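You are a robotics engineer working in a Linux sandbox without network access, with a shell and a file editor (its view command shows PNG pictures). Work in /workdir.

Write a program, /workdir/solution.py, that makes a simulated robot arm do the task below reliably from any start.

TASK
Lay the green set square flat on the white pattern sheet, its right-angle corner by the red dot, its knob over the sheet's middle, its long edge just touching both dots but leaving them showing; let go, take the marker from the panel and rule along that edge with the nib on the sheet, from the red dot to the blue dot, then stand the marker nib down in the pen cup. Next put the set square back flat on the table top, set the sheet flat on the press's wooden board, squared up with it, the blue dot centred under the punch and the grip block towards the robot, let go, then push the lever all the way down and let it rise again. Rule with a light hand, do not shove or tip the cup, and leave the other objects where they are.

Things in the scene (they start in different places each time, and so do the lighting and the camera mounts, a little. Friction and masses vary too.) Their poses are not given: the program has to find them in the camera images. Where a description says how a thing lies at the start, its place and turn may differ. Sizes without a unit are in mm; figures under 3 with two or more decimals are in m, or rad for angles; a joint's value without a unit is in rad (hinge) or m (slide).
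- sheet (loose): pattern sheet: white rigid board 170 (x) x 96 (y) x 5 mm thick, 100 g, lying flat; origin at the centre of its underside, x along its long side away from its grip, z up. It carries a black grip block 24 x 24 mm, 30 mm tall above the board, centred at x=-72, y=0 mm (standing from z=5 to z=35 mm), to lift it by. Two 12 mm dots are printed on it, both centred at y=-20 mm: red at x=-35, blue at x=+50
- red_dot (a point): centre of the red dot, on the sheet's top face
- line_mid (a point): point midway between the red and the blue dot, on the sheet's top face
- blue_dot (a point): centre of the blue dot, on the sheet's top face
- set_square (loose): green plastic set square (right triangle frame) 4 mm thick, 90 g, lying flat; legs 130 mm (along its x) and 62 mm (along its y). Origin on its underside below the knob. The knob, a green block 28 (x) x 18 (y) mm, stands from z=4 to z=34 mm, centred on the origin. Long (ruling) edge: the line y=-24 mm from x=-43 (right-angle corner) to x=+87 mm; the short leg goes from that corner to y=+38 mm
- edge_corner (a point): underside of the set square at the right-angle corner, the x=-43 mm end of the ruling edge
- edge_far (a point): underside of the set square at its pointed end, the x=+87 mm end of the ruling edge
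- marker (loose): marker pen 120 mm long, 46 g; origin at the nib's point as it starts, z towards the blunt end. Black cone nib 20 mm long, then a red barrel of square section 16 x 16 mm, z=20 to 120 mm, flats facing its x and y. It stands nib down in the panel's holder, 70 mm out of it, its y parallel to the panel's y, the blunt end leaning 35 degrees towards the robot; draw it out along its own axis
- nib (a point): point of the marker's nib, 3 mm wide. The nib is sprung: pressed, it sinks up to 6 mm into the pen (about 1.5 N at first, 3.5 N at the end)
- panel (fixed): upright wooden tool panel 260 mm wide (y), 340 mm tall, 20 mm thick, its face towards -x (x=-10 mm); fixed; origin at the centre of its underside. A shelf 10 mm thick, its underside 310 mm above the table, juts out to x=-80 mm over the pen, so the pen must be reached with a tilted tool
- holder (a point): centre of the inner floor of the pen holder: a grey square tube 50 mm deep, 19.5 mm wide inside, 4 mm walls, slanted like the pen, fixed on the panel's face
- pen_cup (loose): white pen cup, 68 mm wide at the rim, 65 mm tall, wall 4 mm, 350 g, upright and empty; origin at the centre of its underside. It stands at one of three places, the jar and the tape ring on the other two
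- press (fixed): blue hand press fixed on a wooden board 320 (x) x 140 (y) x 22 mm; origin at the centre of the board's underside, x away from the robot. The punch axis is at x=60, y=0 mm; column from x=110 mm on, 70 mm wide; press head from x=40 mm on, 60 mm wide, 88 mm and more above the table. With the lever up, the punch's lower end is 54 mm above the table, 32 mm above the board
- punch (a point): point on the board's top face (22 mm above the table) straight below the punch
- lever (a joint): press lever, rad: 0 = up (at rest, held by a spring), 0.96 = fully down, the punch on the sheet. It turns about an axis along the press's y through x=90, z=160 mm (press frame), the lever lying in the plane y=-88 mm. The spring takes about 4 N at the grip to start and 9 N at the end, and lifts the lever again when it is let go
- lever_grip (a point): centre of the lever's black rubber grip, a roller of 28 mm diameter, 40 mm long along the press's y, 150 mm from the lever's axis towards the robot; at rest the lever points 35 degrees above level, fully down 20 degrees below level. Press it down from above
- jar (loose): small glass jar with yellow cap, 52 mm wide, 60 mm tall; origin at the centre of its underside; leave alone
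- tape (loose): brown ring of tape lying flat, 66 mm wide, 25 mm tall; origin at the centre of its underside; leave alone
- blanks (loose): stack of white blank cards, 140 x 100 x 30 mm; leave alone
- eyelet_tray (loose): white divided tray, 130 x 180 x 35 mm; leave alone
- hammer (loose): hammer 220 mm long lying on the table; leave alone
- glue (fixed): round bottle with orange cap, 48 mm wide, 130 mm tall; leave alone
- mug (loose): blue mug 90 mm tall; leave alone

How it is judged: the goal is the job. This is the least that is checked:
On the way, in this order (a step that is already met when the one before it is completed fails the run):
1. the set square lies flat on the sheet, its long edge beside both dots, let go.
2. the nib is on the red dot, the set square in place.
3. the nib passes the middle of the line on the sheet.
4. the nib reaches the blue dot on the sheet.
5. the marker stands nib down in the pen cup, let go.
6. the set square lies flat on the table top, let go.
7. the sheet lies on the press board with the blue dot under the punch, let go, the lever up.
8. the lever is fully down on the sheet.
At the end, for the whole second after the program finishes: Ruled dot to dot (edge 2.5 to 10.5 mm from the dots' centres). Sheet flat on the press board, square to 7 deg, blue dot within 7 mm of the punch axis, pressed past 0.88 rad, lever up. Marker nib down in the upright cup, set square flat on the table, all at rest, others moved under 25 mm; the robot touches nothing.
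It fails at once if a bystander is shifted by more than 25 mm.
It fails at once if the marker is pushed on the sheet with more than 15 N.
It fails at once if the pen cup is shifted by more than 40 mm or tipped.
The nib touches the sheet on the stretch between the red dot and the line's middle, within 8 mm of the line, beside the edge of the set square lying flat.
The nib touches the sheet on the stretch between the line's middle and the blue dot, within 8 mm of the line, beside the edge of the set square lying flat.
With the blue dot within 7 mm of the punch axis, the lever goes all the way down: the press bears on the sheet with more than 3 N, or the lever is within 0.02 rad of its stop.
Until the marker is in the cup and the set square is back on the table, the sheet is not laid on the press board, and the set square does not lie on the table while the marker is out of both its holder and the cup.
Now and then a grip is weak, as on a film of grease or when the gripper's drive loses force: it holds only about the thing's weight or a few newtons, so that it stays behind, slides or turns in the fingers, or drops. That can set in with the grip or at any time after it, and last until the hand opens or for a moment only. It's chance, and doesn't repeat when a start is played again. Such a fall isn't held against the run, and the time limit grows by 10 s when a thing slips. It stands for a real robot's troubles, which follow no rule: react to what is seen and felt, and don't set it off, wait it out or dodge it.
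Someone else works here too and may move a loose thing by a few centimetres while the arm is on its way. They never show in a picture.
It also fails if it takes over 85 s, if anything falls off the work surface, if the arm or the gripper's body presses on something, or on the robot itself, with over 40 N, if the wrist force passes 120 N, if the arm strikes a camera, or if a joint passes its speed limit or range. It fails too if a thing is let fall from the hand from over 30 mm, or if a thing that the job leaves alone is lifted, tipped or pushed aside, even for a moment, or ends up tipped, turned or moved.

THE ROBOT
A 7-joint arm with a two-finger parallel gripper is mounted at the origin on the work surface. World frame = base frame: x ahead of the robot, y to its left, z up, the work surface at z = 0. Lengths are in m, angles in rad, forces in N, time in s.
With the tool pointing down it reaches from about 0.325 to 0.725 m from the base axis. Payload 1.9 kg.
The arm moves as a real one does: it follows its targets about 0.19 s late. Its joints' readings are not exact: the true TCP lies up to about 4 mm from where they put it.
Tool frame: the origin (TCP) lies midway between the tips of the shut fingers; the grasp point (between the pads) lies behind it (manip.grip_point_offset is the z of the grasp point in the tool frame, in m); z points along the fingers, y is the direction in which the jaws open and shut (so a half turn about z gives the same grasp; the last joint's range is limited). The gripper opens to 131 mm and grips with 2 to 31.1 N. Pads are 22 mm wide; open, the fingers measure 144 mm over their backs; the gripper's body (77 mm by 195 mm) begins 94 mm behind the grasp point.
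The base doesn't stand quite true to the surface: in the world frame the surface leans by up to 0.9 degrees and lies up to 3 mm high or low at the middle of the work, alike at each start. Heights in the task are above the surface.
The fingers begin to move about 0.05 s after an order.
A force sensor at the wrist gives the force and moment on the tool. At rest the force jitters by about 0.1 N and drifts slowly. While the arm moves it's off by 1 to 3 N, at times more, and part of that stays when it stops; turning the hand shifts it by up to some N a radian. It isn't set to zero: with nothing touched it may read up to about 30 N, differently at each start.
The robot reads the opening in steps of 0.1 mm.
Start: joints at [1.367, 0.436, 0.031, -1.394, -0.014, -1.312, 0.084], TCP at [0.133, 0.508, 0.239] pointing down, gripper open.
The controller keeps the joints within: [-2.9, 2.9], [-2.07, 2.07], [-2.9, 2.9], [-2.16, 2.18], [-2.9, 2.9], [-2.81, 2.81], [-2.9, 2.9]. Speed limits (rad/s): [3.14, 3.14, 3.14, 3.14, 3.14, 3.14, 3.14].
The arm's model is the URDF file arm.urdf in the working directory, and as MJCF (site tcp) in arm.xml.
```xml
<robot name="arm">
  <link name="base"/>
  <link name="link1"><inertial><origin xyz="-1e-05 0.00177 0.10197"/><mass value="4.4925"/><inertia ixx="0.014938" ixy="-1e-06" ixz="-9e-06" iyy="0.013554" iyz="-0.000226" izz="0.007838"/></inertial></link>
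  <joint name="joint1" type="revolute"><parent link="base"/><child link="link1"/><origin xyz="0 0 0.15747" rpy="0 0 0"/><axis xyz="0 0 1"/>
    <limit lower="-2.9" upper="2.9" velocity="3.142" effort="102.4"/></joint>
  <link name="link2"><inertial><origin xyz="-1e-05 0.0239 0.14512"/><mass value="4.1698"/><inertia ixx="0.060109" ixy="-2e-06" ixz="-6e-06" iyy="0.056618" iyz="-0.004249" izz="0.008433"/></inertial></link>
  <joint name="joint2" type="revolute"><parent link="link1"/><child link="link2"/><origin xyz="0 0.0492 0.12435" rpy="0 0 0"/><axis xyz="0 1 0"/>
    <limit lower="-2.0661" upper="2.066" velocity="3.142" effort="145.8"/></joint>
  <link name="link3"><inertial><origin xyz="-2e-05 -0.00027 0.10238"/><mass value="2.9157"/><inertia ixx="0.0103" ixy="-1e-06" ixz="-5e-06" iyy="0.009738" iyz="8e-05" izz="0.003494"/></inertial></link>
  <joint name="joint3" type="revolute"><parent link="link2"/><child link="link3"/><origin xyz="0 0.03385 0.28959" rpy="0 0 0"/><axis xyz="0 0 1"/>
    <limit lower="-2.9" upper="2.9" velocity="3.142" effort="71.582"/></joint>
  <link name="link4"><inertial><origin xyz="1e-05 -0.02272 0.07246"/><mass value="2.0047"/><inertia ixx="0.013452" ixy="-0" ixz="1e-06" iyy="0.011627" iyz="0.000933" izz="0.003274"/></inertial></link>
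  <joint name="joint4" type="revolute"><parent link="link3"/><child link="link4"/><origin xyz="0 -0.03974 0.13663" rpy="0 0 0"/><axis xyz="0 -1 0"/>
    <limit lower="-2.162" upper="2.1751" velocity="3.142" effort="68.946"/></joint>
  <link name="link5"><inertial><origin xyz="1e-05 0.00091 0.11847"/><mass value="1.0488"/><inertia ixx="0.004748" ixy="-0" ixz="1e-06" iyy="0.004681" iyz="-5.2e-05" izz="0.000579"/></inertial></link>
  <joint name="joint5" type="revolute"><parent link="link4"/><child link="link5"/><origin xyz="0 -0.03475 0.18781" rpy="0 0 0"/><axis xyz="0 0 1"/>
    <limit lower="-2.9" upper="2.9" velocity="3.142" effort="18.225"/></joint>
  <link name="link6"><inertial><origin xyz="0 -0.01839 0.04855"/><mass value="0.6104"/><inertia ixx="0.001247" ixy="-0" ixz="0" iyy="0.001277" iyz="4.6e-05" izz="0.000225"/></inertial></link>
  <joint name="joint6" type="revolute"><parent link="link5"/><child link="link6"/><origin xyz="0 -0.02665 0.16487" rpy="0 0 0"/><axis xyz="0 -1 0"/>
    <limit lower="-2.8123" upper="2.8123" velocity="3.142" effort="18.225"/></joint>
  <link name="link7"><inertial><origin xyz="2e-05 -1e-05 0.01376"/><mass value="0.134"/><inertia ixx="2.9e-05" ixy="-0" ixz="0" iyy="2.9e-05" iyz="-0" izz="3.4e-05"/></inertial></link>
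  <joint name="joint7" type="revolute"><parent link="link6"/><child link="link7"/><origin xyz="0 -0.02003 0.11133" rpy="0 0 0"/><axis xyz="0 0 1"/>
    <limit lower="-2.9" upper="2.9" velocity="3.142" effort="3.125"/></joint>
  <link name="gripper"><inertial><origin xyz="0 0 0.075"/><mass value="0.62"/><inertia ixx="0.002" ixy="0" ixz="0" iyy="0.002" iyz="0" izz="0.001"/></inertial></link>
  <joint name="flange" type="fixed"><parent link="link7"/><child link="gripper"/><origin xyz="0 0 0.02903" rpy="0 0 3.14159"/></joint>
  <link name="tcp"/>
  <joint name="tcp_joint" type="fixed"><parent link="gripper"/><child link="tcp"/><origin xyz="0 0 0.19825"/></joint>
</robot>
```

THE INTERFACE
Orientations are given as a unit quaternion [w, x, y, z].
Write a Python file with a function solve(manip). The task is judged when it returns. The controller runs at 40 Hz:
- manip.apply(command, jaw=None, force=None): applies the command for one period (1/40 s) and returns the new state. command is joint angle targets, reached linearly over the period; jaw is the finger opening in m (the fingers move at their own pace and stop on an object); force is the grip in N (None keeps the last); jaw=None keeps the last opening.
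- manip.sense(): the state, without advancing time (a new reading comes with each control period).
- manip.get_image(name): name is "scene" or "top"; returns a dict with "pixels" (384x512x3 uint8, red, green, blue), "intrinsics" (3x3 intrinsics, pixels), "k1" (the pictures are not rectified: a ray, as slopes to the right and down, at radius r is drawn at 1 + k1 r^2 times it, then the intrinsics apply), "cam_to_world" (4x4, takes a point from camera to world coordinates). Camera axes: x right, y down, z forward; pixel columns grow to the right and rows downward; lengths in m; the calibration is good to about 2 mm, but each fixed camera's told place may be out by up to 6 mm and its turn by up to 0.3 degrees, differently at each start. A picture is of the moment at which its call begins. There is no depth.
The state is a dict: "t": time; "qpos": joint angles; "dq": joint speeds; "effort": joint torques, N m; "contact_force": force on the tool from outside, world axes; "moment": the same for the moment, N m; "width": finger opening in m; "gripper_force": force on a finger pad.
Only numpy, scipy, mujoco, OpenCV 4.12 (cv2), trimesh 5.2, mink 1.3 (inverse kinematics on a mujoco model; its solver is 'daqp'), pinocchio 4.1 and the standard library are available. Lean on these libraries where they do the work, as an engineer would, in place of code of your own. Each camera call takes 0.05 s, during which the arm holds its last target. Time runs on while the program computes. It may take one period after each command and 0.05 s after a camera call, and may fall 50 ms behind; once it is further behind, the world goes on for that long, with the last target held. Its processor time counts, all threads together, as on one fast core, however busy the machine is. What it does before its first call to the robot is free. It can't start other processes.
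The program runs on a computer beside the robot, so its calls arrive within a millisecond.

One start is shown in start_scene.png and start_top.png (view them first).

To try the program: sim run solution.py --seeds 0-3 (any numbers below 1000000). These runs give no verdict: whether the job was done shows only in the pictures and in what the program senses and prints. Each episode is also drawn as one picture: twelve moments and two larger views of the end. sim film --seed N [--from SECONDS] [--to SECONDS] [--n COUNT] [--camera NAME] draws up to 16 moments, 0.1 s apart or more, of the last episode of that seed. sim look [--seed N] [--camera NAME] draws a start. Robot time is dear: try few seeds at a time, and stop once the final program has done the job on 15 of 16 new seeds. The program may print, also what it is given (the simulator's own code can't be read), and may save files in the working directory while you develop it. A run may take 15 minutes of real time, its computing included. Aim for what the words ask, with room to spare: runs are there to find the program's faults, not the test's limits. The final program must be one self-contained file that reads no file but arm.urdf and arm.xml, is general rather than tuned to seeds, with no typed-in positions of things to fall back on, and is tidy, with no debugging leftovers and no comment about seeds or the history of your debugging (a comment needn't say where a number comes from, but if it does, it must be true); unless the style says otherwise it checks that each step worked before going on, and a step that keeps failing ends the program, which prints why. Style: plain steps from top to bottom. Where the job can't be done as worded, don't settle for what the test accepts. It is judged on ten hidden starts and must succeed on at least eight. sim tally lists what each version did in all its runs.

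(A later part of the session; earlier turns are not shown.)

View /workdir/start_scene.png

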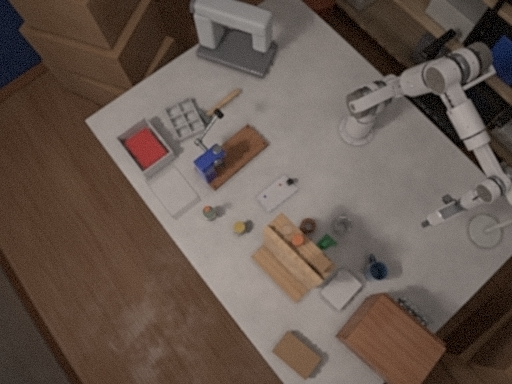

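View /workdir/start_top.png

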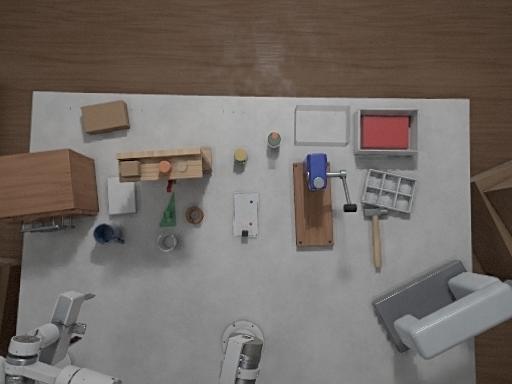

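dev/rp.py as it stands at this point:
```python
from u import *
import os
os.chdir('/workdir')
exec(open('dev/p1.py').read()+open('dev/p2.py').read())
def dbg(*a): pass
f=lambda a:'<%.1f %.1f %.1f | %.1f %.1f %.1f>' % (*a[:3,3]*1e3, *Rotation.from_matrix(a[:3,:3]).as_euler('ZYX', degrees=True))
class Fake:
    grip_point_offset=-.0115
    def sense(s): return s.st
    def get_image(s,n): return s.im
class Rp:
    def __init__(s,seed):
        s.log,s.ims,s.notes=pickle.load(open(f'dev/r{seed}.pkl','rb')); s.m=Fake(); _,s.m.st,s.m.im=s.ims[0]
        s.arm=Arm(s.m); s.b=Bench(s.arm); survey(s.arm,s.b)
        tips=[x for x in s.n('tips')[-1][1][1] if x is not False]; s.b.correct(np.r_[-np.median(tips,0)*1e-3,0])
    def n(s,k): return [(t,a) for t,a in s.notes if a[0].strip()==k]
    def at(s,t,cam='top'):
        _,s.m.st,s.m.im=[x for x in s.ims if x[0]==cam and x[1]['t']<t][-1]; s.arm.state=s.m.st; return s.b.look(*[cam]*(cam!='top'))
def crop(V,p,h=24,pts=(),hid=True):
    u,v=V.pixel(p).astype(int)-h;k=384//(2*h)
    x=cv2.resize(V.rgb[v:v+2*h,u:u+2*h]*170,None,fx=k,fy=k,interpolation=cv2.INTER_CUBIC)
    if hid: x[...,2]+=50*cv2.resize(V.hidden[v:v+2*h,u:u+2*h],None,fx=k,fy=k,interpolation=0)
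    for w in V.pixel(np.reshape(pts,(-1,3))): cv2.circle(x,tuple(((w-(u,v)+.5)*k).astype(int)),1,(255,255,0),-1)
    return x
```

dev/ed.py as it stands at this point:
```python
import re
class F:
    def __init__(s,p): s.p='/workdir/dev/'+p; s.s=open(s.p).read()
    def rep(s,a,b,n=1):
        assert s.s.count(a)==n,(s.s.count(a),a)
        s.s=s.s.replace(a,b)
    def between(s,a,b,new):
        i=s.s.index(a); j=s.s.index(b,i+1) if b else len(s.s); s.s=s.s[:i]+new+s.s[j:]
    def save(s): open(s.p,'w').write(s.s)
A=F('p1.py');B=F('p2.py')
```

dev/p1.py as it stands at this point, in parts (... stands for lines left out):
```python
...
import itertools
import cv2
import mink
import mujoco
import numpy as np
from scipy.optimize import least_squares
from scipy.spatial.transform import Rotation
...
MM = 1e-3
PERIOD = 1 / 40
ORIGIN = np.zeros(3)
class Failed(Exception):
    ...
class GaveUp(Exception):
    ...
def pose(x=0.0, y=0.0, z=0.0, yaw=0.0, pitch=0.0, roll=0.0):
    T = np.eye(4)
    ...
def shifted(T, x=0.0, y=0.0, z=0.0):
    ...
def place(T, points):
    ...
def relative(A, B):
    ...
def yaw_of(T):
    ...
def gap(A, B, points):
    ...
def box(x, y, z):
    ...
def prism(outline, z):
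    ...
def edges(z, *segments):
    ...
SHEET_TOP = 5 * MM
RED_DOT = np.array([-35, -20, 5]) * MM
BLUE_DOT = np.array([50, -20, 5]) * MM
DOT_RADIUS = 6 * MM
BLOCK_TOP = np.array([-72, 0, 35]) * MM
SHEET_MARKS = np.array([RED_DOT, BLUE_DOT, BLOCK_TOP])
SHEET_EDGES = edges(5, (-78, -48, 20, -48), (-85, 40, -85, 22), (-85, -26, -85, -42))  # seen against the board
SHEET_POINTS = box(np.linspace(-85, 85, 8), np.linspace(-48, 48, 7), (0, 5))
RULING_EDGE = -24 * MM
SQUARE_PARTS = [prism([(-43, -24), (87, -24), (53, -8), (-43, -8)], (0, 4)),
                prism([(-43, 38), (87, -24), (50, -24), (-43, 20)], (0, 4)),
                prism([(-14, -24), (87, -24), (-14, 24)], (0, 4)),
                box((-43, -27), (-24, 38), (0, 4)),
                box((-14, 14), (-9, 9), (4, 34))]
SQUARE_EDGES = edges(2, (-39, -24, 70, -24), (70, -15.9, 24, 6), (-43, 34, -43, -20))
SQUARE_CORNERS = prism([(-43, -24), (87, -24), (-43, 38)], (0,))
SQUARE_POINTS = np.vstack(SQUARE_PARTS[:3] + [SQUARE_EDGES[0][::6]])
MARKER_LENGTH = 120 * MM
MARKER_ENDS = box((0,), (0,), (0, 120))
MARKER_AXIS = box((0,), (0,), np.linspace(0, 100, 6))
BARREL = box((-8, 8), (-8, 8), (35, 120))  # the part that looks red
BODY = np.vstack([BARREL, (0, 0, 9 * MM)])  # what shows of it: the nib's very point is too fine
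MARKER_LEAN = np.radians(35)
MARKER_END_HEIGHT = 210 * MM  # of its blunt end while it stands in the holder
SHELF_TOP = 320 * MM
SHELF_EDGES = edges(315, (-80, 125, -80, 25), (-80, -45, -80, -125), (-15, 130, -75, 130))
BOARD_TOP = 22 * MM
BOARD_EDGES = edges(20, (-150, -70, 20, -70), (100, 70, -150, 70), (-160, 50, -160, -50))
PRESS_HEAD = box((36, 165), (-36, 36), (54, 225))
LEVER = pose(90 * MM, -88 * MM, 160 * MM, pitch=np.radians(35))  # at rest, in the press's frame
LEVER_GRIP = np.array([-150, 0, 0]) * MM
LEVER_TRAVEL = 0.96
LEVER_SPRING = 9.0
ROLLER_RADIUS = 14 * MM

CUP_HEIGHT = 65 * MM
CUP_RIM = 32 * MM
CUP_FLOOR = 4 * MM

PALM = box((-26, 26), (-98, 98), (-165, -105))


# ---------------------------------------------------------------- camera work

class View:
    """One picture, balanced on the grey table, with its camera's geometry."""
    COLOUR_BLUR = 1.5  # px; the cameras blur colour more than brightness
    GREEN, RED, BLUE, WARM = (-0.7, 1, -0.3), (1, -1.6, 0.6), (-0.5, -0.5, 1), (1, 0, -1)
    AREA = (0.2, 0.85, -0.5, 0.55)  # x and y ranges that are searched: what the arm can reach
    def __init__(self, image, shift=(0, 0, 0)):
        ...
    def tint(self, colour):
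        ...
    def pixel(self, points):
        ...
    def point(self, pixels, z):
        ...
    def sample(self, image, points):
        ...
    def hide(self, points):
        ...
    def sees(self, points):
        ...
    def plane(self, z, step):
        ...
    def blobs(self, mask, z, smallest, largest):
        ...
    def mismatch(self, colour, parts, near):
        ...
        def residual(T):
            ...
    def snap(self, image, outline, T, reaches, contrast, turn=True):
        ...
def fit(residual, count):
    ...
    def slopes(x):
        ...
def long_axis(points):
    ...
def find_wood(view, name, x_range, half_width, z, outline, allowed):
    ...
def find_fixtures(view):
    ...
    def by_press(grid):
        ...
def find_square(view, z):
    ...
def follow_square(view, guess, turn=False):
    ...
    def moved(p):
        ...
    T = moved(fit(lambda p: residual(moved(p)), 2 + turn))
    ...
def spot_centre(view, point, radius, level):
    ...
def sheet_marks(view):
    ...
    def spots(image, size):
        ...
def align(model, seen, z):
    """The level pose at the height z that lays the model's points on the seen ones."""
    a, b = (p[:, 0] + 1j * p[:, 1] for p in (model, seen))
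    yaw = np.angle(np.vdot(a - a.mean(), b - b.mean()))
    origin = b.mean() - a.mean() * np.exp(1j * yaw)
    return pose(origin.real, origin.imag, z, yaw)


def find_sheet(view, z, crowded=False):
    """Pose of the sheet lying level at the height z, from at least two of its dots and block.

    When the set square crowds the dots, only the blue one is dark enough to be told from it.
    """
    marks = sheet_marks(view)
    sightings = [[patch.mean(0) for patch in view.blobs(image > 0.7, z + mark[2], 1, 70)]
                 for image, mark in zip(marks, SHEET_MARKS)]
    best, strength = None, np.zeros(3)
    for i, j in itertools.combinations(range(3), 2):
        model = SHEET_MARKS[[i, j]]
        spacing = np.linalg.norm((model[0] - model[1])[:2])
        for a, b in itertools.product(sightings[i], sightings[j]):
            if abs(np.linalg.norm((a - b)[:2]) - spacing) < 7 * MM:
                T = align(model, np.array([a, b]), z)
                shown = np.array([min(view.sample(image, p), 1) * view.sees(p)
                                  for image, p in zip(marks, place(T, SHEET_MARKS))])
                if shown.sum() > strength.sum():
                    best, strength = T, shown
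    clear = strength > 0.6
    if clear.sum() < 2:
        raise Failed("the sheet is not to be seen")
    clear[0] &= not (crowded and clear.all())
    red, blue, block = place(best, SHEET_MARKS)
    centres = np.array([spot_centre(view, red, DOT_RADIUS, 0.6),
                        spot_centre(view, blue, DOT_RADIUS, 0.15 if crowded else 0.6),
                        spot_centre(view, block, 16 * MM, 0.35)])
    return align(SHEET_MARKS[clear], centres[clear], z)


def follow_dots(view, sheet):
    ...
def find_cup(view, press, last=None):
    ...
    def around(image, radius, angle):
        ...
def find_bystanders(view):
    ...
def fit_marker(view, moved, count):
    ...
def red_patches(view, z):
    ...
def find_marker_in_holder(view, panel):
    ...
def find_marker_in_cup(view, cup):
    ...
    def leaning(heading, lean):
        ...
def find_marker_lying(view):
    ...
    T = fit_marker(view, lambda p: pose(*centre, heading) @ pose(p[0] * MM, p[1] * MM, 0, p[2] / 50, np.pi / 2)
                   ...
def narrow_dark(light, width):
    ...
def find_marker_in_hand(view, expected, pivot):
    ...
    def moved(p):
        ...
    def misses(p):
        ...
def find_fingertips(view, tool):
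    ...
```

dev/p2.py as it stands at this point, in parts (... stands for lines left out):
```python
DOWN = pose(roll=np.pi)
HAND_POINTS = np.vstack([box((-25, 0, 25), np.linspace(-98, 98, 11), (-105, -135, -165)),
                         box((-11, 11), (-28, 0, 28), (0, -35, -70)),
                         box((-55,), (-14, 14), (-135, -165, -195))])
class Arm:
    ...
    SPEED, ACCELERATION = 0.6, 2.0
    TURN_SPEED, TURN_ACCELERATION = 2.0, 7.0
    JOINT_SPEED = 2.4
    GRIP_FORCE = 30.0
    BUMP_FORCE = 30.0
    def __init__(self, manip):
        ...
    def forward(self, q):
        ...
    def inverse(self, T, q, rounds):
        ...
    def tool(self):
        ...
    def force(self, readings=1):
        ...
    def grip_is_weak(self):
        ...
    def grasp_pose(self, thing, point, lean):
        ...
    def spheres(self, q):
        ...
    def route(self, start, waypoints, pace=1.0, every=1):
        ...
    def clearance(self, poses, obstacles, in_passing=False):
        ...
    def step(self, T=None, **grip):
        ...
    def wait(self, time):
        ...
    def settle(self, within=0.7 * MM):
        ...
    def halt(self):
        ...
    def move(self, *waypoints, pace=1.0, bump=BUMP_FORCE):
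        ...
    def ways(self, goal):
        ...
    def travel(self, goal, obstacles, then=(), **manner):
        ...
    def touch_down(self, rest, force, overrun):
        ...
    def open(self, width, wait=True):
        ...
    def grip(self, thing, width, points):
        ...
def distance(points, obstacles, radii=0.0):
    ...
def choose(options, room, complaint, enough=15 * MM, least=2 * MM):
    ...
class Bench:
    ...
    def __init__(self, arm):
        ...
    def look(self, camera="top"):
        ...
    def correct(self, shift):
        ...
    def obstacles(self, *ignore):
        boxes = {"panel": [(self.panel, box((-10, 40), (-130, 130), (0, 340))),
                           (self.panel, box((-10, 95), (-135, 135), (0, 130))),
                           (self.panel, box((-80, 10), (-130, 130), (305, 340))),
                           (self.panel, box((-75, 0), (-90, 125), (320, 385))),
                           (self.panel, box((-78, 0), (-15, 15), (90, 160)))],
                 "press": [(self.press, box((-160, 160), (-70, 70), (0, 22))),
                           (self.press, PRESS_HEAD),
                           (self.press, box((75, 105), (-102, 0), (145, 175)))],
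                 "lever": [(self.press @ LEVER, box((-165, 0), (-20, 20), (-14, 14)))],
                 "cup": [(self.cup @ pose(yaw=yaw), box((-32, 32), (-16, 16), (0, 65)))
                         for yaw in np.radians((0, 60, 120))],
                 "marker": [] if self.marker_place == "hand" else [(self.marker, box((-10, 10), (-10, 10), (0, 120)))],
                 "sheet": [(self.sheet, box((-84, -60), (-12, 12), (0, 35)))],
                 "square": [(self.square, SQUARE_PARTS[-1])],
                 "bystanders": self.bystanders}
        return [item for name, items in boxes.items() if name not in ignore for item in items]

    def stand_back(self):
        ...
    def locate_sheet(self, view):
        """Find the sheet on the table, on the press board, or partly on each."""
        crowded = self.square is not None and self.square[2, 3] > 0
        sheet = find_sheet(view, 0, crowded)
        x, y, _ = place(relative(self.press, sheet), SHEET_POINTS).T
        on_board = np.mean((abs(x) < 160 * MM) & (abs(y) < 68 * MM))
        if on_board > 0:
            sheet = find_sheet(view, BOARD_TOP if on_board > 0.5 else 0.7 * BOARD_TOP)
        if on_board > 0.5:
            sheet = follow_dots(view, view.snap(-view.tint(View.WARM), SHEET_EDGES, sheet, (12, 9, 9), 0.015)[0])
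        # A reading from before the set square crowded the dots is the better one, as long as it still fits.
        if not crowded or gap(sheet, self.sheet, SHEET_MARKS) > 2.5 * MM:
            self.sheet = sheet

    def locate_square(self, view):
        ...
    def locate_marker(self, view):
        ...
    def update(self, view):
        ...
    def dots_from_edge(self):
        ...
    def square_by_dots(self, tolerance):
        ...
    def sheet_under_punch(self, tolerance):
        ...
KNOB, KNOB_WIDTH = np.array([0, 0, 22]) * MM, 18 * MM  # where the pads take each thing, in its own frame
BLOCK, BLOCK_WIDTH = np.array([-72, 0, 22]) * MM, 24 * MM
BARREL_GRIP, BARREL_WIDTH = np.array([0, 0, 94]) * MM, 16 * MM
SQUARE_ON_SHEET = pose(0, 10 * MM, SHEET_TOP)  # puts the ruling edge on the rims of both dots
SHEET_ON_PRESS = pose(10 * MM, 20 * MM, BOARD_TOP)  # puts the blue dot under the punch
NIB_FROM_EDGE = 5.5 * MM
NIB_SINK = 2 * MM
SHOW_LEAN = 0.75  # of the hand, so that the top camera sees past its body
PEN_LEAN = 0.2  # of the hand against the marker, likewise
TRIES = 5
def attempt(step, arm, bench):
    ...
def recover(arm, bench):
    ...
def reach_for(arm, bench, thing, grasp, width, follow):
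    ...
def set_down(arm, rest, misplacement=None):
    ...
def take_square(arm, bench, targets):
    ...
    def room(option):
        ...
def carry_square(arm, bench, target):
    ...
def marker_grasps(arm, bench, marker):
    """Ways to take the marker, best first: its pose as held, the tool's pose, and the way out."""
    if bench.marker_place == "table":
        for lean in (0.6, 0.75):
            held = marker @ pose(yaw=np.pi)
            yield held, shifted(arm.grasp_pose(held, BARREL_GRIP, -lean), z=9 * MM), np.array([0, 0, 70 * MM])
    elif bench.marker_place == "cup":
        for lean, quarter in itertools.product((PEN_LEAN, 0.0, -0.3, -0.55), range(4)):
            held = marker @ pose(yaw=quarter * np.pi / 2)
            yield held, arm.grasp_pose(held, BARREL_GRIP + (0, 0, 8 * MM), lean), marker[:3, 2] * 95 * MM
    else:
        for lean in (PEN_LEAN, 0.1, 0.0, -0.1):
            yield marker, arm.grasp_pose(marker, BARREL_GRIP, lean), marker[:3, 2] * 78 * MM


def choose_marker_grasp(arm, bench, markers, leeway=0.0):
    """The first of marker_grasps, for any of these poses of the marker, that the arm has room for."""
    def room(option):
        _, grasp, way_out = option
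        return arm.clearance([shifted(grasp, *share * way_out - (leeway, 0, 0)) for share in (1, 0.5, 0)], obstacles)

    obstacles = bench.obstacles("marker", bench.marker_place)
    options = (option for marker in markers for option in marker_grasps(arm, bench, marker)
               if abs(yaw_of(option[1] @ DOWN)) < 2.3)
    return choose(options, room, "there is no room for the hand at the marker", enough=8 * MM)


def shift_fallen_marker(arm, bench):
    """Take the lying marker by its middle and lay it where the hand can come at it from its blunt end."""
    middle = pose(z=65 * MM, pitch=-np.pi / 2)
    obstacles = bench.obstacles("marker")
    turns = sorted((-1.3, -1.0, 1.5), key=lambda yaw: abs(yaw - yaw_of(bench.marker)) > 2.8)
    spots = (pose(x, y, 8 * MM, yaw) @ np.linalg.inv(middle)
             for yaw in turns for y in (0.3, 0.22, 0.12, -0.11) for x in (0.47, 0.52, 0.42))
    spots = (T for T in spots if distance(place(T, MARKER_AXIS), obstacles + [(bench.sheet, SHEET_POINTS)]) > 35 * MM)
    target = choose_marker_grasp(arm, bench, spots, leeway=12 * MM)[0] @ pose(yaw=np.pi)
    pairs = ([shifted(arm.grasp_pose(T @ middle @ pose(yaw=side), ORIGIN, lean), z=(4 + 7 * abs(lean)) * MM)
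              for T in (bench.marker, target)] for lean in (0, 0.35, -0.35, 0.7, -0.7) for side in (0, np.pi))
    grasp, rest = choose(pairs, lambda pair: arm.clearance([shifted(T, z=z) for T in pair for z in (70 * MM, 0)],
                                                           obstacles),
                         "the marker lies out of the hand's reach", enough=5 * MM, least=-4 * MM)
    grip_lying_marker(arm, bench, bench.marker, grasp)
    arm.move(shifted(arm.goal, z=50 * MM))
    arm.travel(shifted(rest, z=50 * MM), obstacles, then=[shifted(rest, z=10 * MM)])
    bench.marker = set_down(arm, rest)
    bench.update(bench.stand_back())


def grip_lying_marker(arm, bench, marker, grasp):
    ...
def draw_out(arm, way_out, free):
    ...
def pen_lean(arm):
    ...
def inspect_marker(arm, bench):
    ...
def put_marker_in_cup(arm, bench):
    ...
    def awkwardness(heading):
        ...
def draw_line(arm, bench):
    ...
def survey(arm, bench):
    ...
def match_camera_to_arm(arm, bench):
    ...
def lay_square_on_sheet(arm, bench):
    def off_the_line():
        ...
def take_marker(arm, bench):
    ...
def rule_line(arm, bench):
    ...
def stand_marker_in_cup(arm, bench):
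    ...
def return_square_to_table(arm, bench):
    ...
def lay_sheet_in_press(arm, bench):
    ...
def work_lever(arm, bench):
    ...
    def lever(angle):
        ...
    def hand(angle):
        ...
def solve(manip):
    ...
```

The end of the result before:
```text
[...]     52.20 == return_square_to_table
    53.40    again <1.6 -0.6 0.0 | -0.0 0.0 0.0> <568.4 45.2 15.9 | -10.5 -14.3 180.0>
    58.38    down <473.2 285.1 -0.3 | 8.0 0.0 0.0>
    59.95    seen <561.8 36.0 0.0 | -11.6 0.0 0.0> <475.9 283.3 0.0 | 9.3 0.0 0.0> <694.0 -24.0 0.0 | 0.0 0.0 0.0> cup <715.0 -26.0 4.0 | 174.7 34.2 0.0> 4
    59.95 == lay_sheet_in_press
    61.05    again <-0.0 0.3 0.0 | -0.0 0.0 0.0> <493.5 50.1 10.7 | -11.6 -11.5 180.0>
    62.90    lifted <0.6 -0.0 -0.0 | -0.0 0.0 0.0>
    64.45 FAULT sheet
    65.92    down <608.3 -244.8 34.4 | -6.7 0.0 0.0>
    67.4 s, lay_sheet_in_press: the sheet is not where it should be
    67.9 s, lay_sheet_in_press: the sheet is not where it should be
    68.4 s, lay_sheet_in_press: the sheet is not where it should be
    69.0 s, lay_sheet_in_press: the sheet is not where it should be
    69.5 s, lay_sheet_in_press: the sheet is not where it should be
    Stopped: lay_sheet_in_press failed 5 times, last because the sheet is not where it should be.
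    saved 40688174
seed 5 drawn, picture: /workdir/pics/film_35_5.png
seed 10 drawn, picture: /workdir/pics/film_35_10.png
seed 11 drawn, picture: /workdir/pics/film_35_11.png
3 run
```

```bash
cd /workdir/dev; python3 -c "
from rp import *
o=[]
for sd,t,p in ((5,9.7,(.5,-.02,0)),(5,20.6,(.5,-.02,0)),(11,67.5,(.57,-.16,0)),(10,17.3,(.6,.05,0))):
    r=Rp(sd);V=r.at(t);o.append(crop(V,np.array(p),32))
    if sd==11:
        r.b.square=pose()
        for z in (0,.015): print(f(find_sheet(V,z)))
        print([[ (q.mean(0)*1e3).round() for q in V.blobs(m>.7,.01,1,70)] for m in sheet_marks(V)])
for sd in (9,11,12):
    r=Rp(sd)
    for k,dt in (('nib',.8),('load',.1)):
        t,a=r.n(k)[-1];V=r.at(t+dt,'scene');o.append(crop(V,place(r.b.sheet,(0,-.02,.02)),24,hid=0))
save('a.png',grid(o,5))
"
```

View /workdir/dev/a.png

```text
<574.5 -221.5 0.0 | 63.6 0.0 0.0>
<572.9 -219.7 15.0 | 63.6 0.0 0.0>
[[array([ 677., -273.,   10.]), array([684., -22.,  10.]), array([508., 207.,  10.]), array([ 687., -328.,   10.]), array([ 793., -106.,   10.]), array([682., 468.,  10.]), array([ 577., -257.,   10.]), array([537., 187.,  10.]), array([522., 179.,  10.]), array([603., 303.,  10.])], [array([ 682., -188.,   10.]), array([ 751., -268.,   10.]), array([339., 524.,  10.]), array([ 617., -187.,   10.]), array([293., 494.,  10.]), array([ 793., -292.,   10.]), array([ 556., -190.,   10.]), array([ 615., -195.,   10.])], [array([684., 467.,  10.]), array([ 540., -240.,   10.]), array([688., 339.,  10.]), array([600., 300.,  10.]), array([ 687., -271.,   10.]), array([ 668., -397.,   10.]), array([502., 201.,  10.])]]
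```

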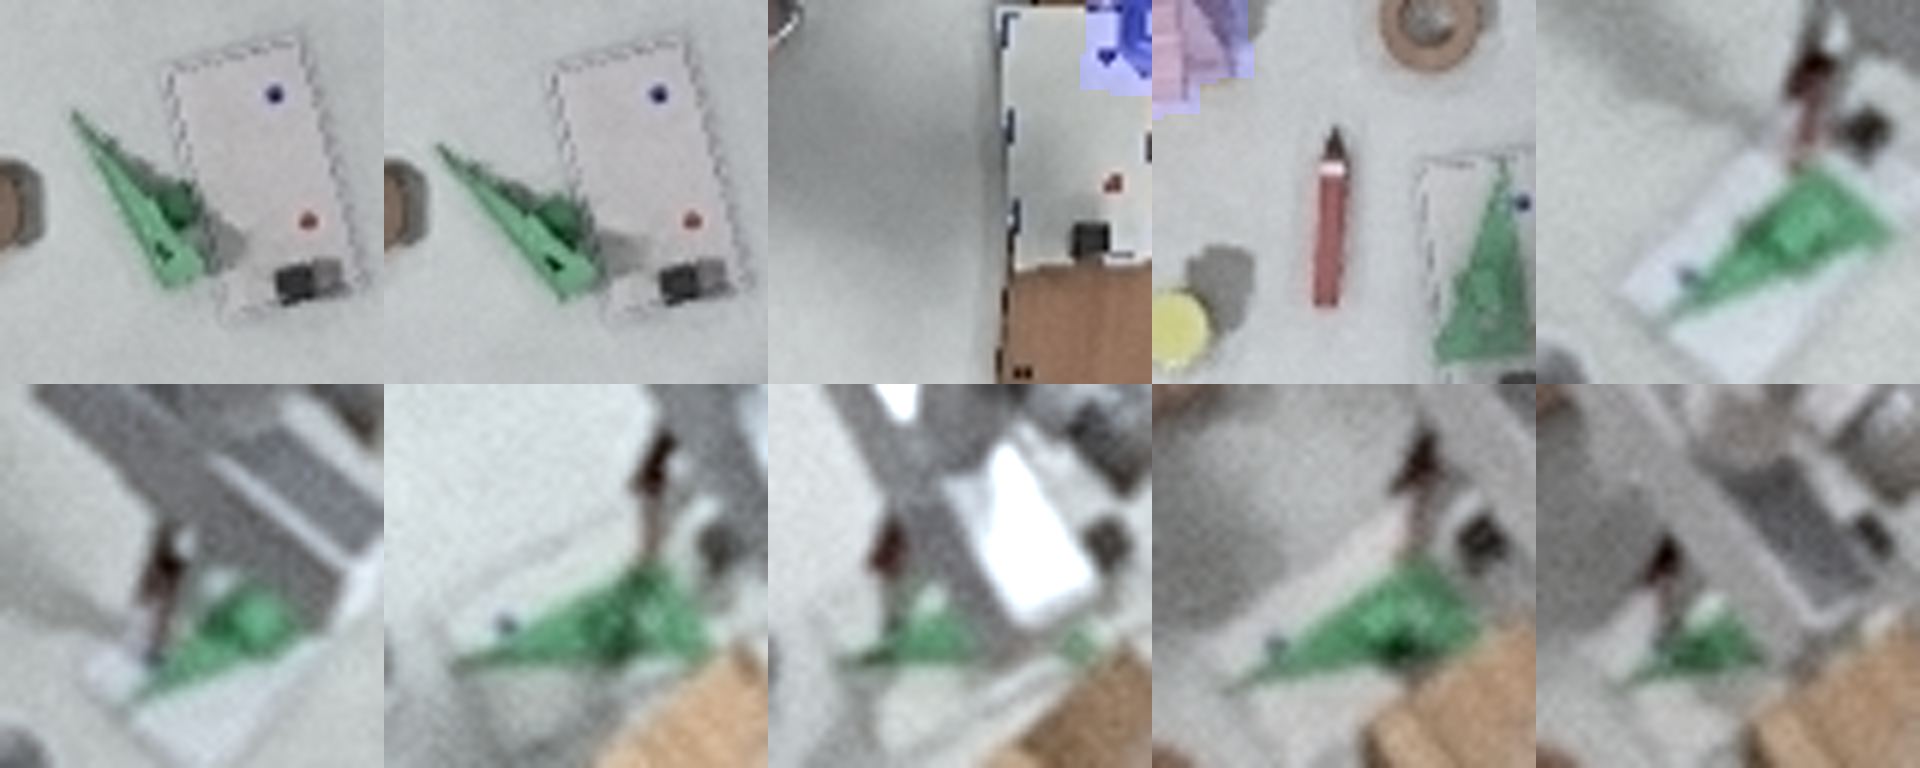

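```bash
cd /workdir/dev; python3 - <<'E'
from ed import *
A.between("    best, strength = None, np.zeros(3)","    clear[0] &=",'''    colour = np.maximum(view.tint(View.WARM), view.tint(View.BLUE))
    best, most, clear = None, 0.0, None
    for i, j in itertools.combinations(range(3), 2):
        model = SHEET_MARKS[[i, j]]
        spacing = np.linalg.norm((model[0] - model[1])[:2])
        for a, b in itertools.product(sightings[i], sightings[j]):
            if abs(np.linalg.norm((a - b)[:2]) - spacing) < 7 * MM:
                T = align(model, np.array([a, b]), z)
                points = place(T, SHEET_MARKS)
                visible = view.sees(points)
                shown = np.array([min(view.sample(image, p), 1) for image, p in zip(marks, points)]) * visible
                white = np.mean(view.sample(colour, place(T, 0.85 * SHEET_POINTS)) < 0.12)
                score = shown.sum() + 0.7 * (~visible).sum() + 2 * white
                if last is not None:
                    score -= min(gap(T, last, SHEET_MARKS) / 0.1, 1)
                if (shown > 0.6).sum() >= 2 and score > most:
                    best, most, clear = T, score, shown > 0.6
    if best is None:
        raise Failed("the sheet is not to be seen")
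''')
A.rep("def find_sheet(view, z, crowded=False):","def find_sheet(view, z, last, crowded=False):")
B.rep("find_sheet(view, 0, crowded)","find_sheet(view, 0, self.sheet, crowded)");B.rep("0.7 * BOARD_TOP)","0.7 * BOARD_TOP, sheet)")
B.rep("""        if on_board > 0.5:
            sheet = follow""","""        if on_board > 0.5 and not view.sees(place(sheet, BLUE_DOT)):
            sheet = follow""")
B.rep('''                 "bystanders": self.bystanders}''','''                 "bystanders": self.bystanders,
                 "surroundings": [(pose(), corners) for corners in KEEP_OUT]}''')
A.rep("PALM = box","""# Beyond the area that is searched in the pictures, the bench counts as occupied.
KEEP_OUT = [box((330, 1200), (540, 900), (0, 400)), box((0, 1200), (-900, -540), (0, 400)),
            box((850, 1200), (-900, 900), (0, 150))]

PALM = box""")
B.rep("for lean, quarter in itertools.product((PEN_LEAN, 0.0, -0.3, -0.55), range(4)):","for lean, quarter in itertools.product((PEN_LEAN, 0.0, -0.3, -0.55), (0, 2)):")
B.rep("BARREL_GRIP + (0, 0, 8 * MM), lean)","BARREL_GRIP + (0, 0, 12 * MM), lean)")
B.rep('bench.obstacles("marker", bench.marker_place)','bench.obstacles("marker")')
B.rep('hand at the marker", enough=8 * MM)','hand at the marker", enough=6 * MM)')
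B.rep("for y in (0.3, 0.22, 0.12, -0.11)","for y in (0.22, 0.12, 0.28, -0.11)")
A.save();B.save()
E
cat > t5.py <<'E'
import rp,sys
from rp import *
for sd in range(14):
    V=View(load(sd)['top'][0]); m=Fake();m.st=load(sd)['s'];m.im=load(sd)['top'][0];arm=Arm(m);b=Bench(arm);survey(arm,b);V=b.look()
    w,r=V.tint(V.WARM),V.tint(V.RED)
    print(sd,[(int(T[0,3]*1e3),int(T[1,3]*1e3),int(c.max(0)[2]*1e3)) for T,c in b.bystanders])
    print('     ',[(len(p),*(p.mean(0)[:2]*1e3).astype(int).tolist(),round(float(V.sample(w,p).max()),2),round(float(V.sample(r,p).max()),2)) for p in V.blobs((w>.12)&(V.hidden==0),.04,20,900)], 'mis %.3f'%np.sum(V.mismatch(V.GREEN,SQUARE_PARTS,place(b.square,SQUARE_CORNERS))(b.square)**2))
r=Rp(5)
for t,a in r.n('seen')[1:]:
    V=r.at(t);print(np.sum(V.mismatch(V.GREEN,SQUARE_PARTS,place(a[2],SQUARE_CORNERS))(a[2])**2))
E
python3 t5.py
```

```text
0 [(421, -491, 60), (695, 21, 60), (485, 129, 60), (764, -98, 130)]
      [(395, 421, -490, 0.28, 0.09), (223, 696, 20, 0.3, 0.12), (159, 485, 128, 0.39, -0.05), (81, 625, 279, 0.49, 0.46), (56, 785, -102, 0.43, 0.19)] mis 0.027
1 [(408, -454, 60), (670, 27, 60), (354, 271, 60), (753, -88, 130), (400, 538, 90)]
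      [(353, 410, -454, 0.25, 0.04), (192, 355, 271, 0.26, 0.12), (144, 670, 26, 0.39, -0.06), (70, 607, 342, 0.52, 0.45), (56, 774, -92, 0.44, 0.22)] mis 0.015
2 [(415, -472, 60), (344, 289, 60), (542, 186, 60), (767, -98, 130), (343, 528, 90)]
      [(387, 416, -471, 0.27, 0.04), (235, 344, 289, 0.32, 0.12), (151, 542, 186, 0.44, -0.03), (58, 627, 292, 0.47, 0.46), (55, 788, -103, 0.47, 0.2)] mis 0.028
3 [(362, -497, 60), (493, 176, 60), (317, 269, 60), (761, -104, 130), (359, 528, 90)]
      [(391, 359, -497, 0.27, 0.07), (201, 316, 267, 0.24, 0.11), (158, 493, 176, 0.42, -0.01), (66, 637, 303, 0.5, 0.45), (54, 781, -108, 0.45, 0.24)] mis 0.023
4 [(342, 307, 60), (485, 147, 60), (753, -100, 130), (351, 532, 90)]
      [(209, 486, 147, 0.25, 0.09), (159, 342, 307, 0.42, -0.03), (82, 603, 336, 0.55, 0.46), (58, 774, -104, 0.44, 0.21)] mis 0.019
5 [(393, -448, 60), (670, 23, 60), (486, 125, 60), (757, -99, 130), (325, 502, 90)]
      [(345, 395, -447, 0.25, 0.04), (187, 487, 123, 0.25, 0.1), (149, 670, 23, 0.43, -0.02), (66, 572, 335, 0.51, 0.47), (57, 777, -104, 0.46, 0.26)] mis 0.025
6 [(529, 141, 60), (312, 293, 60), (757, -101, 130), (341, 532, 90)]
      [(199, 314, 293, 0.26, 0.1), (149, 529, 141, 0.39, -0.03), (64, 601, 249, 0.43, 0.37), (54, 776, -105, 0.39, 0.16)] mis 0.030
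7 [(393, -472, 60), (526, 167, 60), (758, -100, 130), (319, 544, 90)]
      [(403, 393, -472, 0.31, 0.08), (199, 334, 225, 0.24, 0.11), (158, 526, 166, 0.4, -0.02), (87, 627, 271, 0.54, 0.48), (53, 781, -104, 0.41, 0.19)] mis 0.021
8 [(495, 192, 60), (642, -19, 60), (759, -102, 130), (355, 542, 90)]
      [(201, 643, -17, 0.24, 0.11), (166, 495, 192, 0.41, -0.01), (72, 578, 284, 0.54, 0.51), (55, 779, -107, 0.42, 0.21)] mis 0.016
9 [(409, -478, 60), (344, 262, 60), (524, 127, 60), (767, -97, 130), (348, 493, 90)]
      [(372, 412, -478, 0.26, 0.09), (209, 524, 126, 0.26, 0.1), (163, 343, 261, 0.39, -0.01), (65, 629, 267, 0.46, 0.44), (57, 787, -101, 0.43, 0.22)] mis 0.023
10 [(505, 159, 60), (706, 0, 60), (758, -99, 130)]
      [(203, 706, 0, 0.24, 0.11), (145, 505, 158, 0.37, -0.05), (68, 605, 277, 0.38, 0.33), (61, 776, -103, 0.45, 0.24)] mis 0.025
11 [(503, 194, 60), (361, 266, 60), (751, -99, 130), (338, 496, 90)]
      [(227, 504, 194, 0.3, 0.12), (154, 361, 266, 0.38, -0.07), (73, 565, 300, 0.49, 0.43), (53, 771, -103, 0.39, 0.22)] mis 0.017
12 [(707, 39, 60), (317, 325, 60), (759, -96, 130), (342, 534, 90)]
      [(236, 707, 39, 0.32, 0.15), (173, 317, 325, 0.43, -0.05), (68, 565, 287, 0.58, 0.56), (58, 780, -99, 0.47, 0.21)] mis 0.018
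13 [(714, -30, 60), (764, -96, 130)]
      [(158, 502, 169, 0.2, 0.08), (153, 714, -30, 0.41, -0.03), (60, 599, 328, 0.4, 0.4), (54, 784, -100, 0.42, 0.19)] mis 0.031
0.16160354365191232
0.14124167305492244
0.13852199311584146
0.1518136164747343
```

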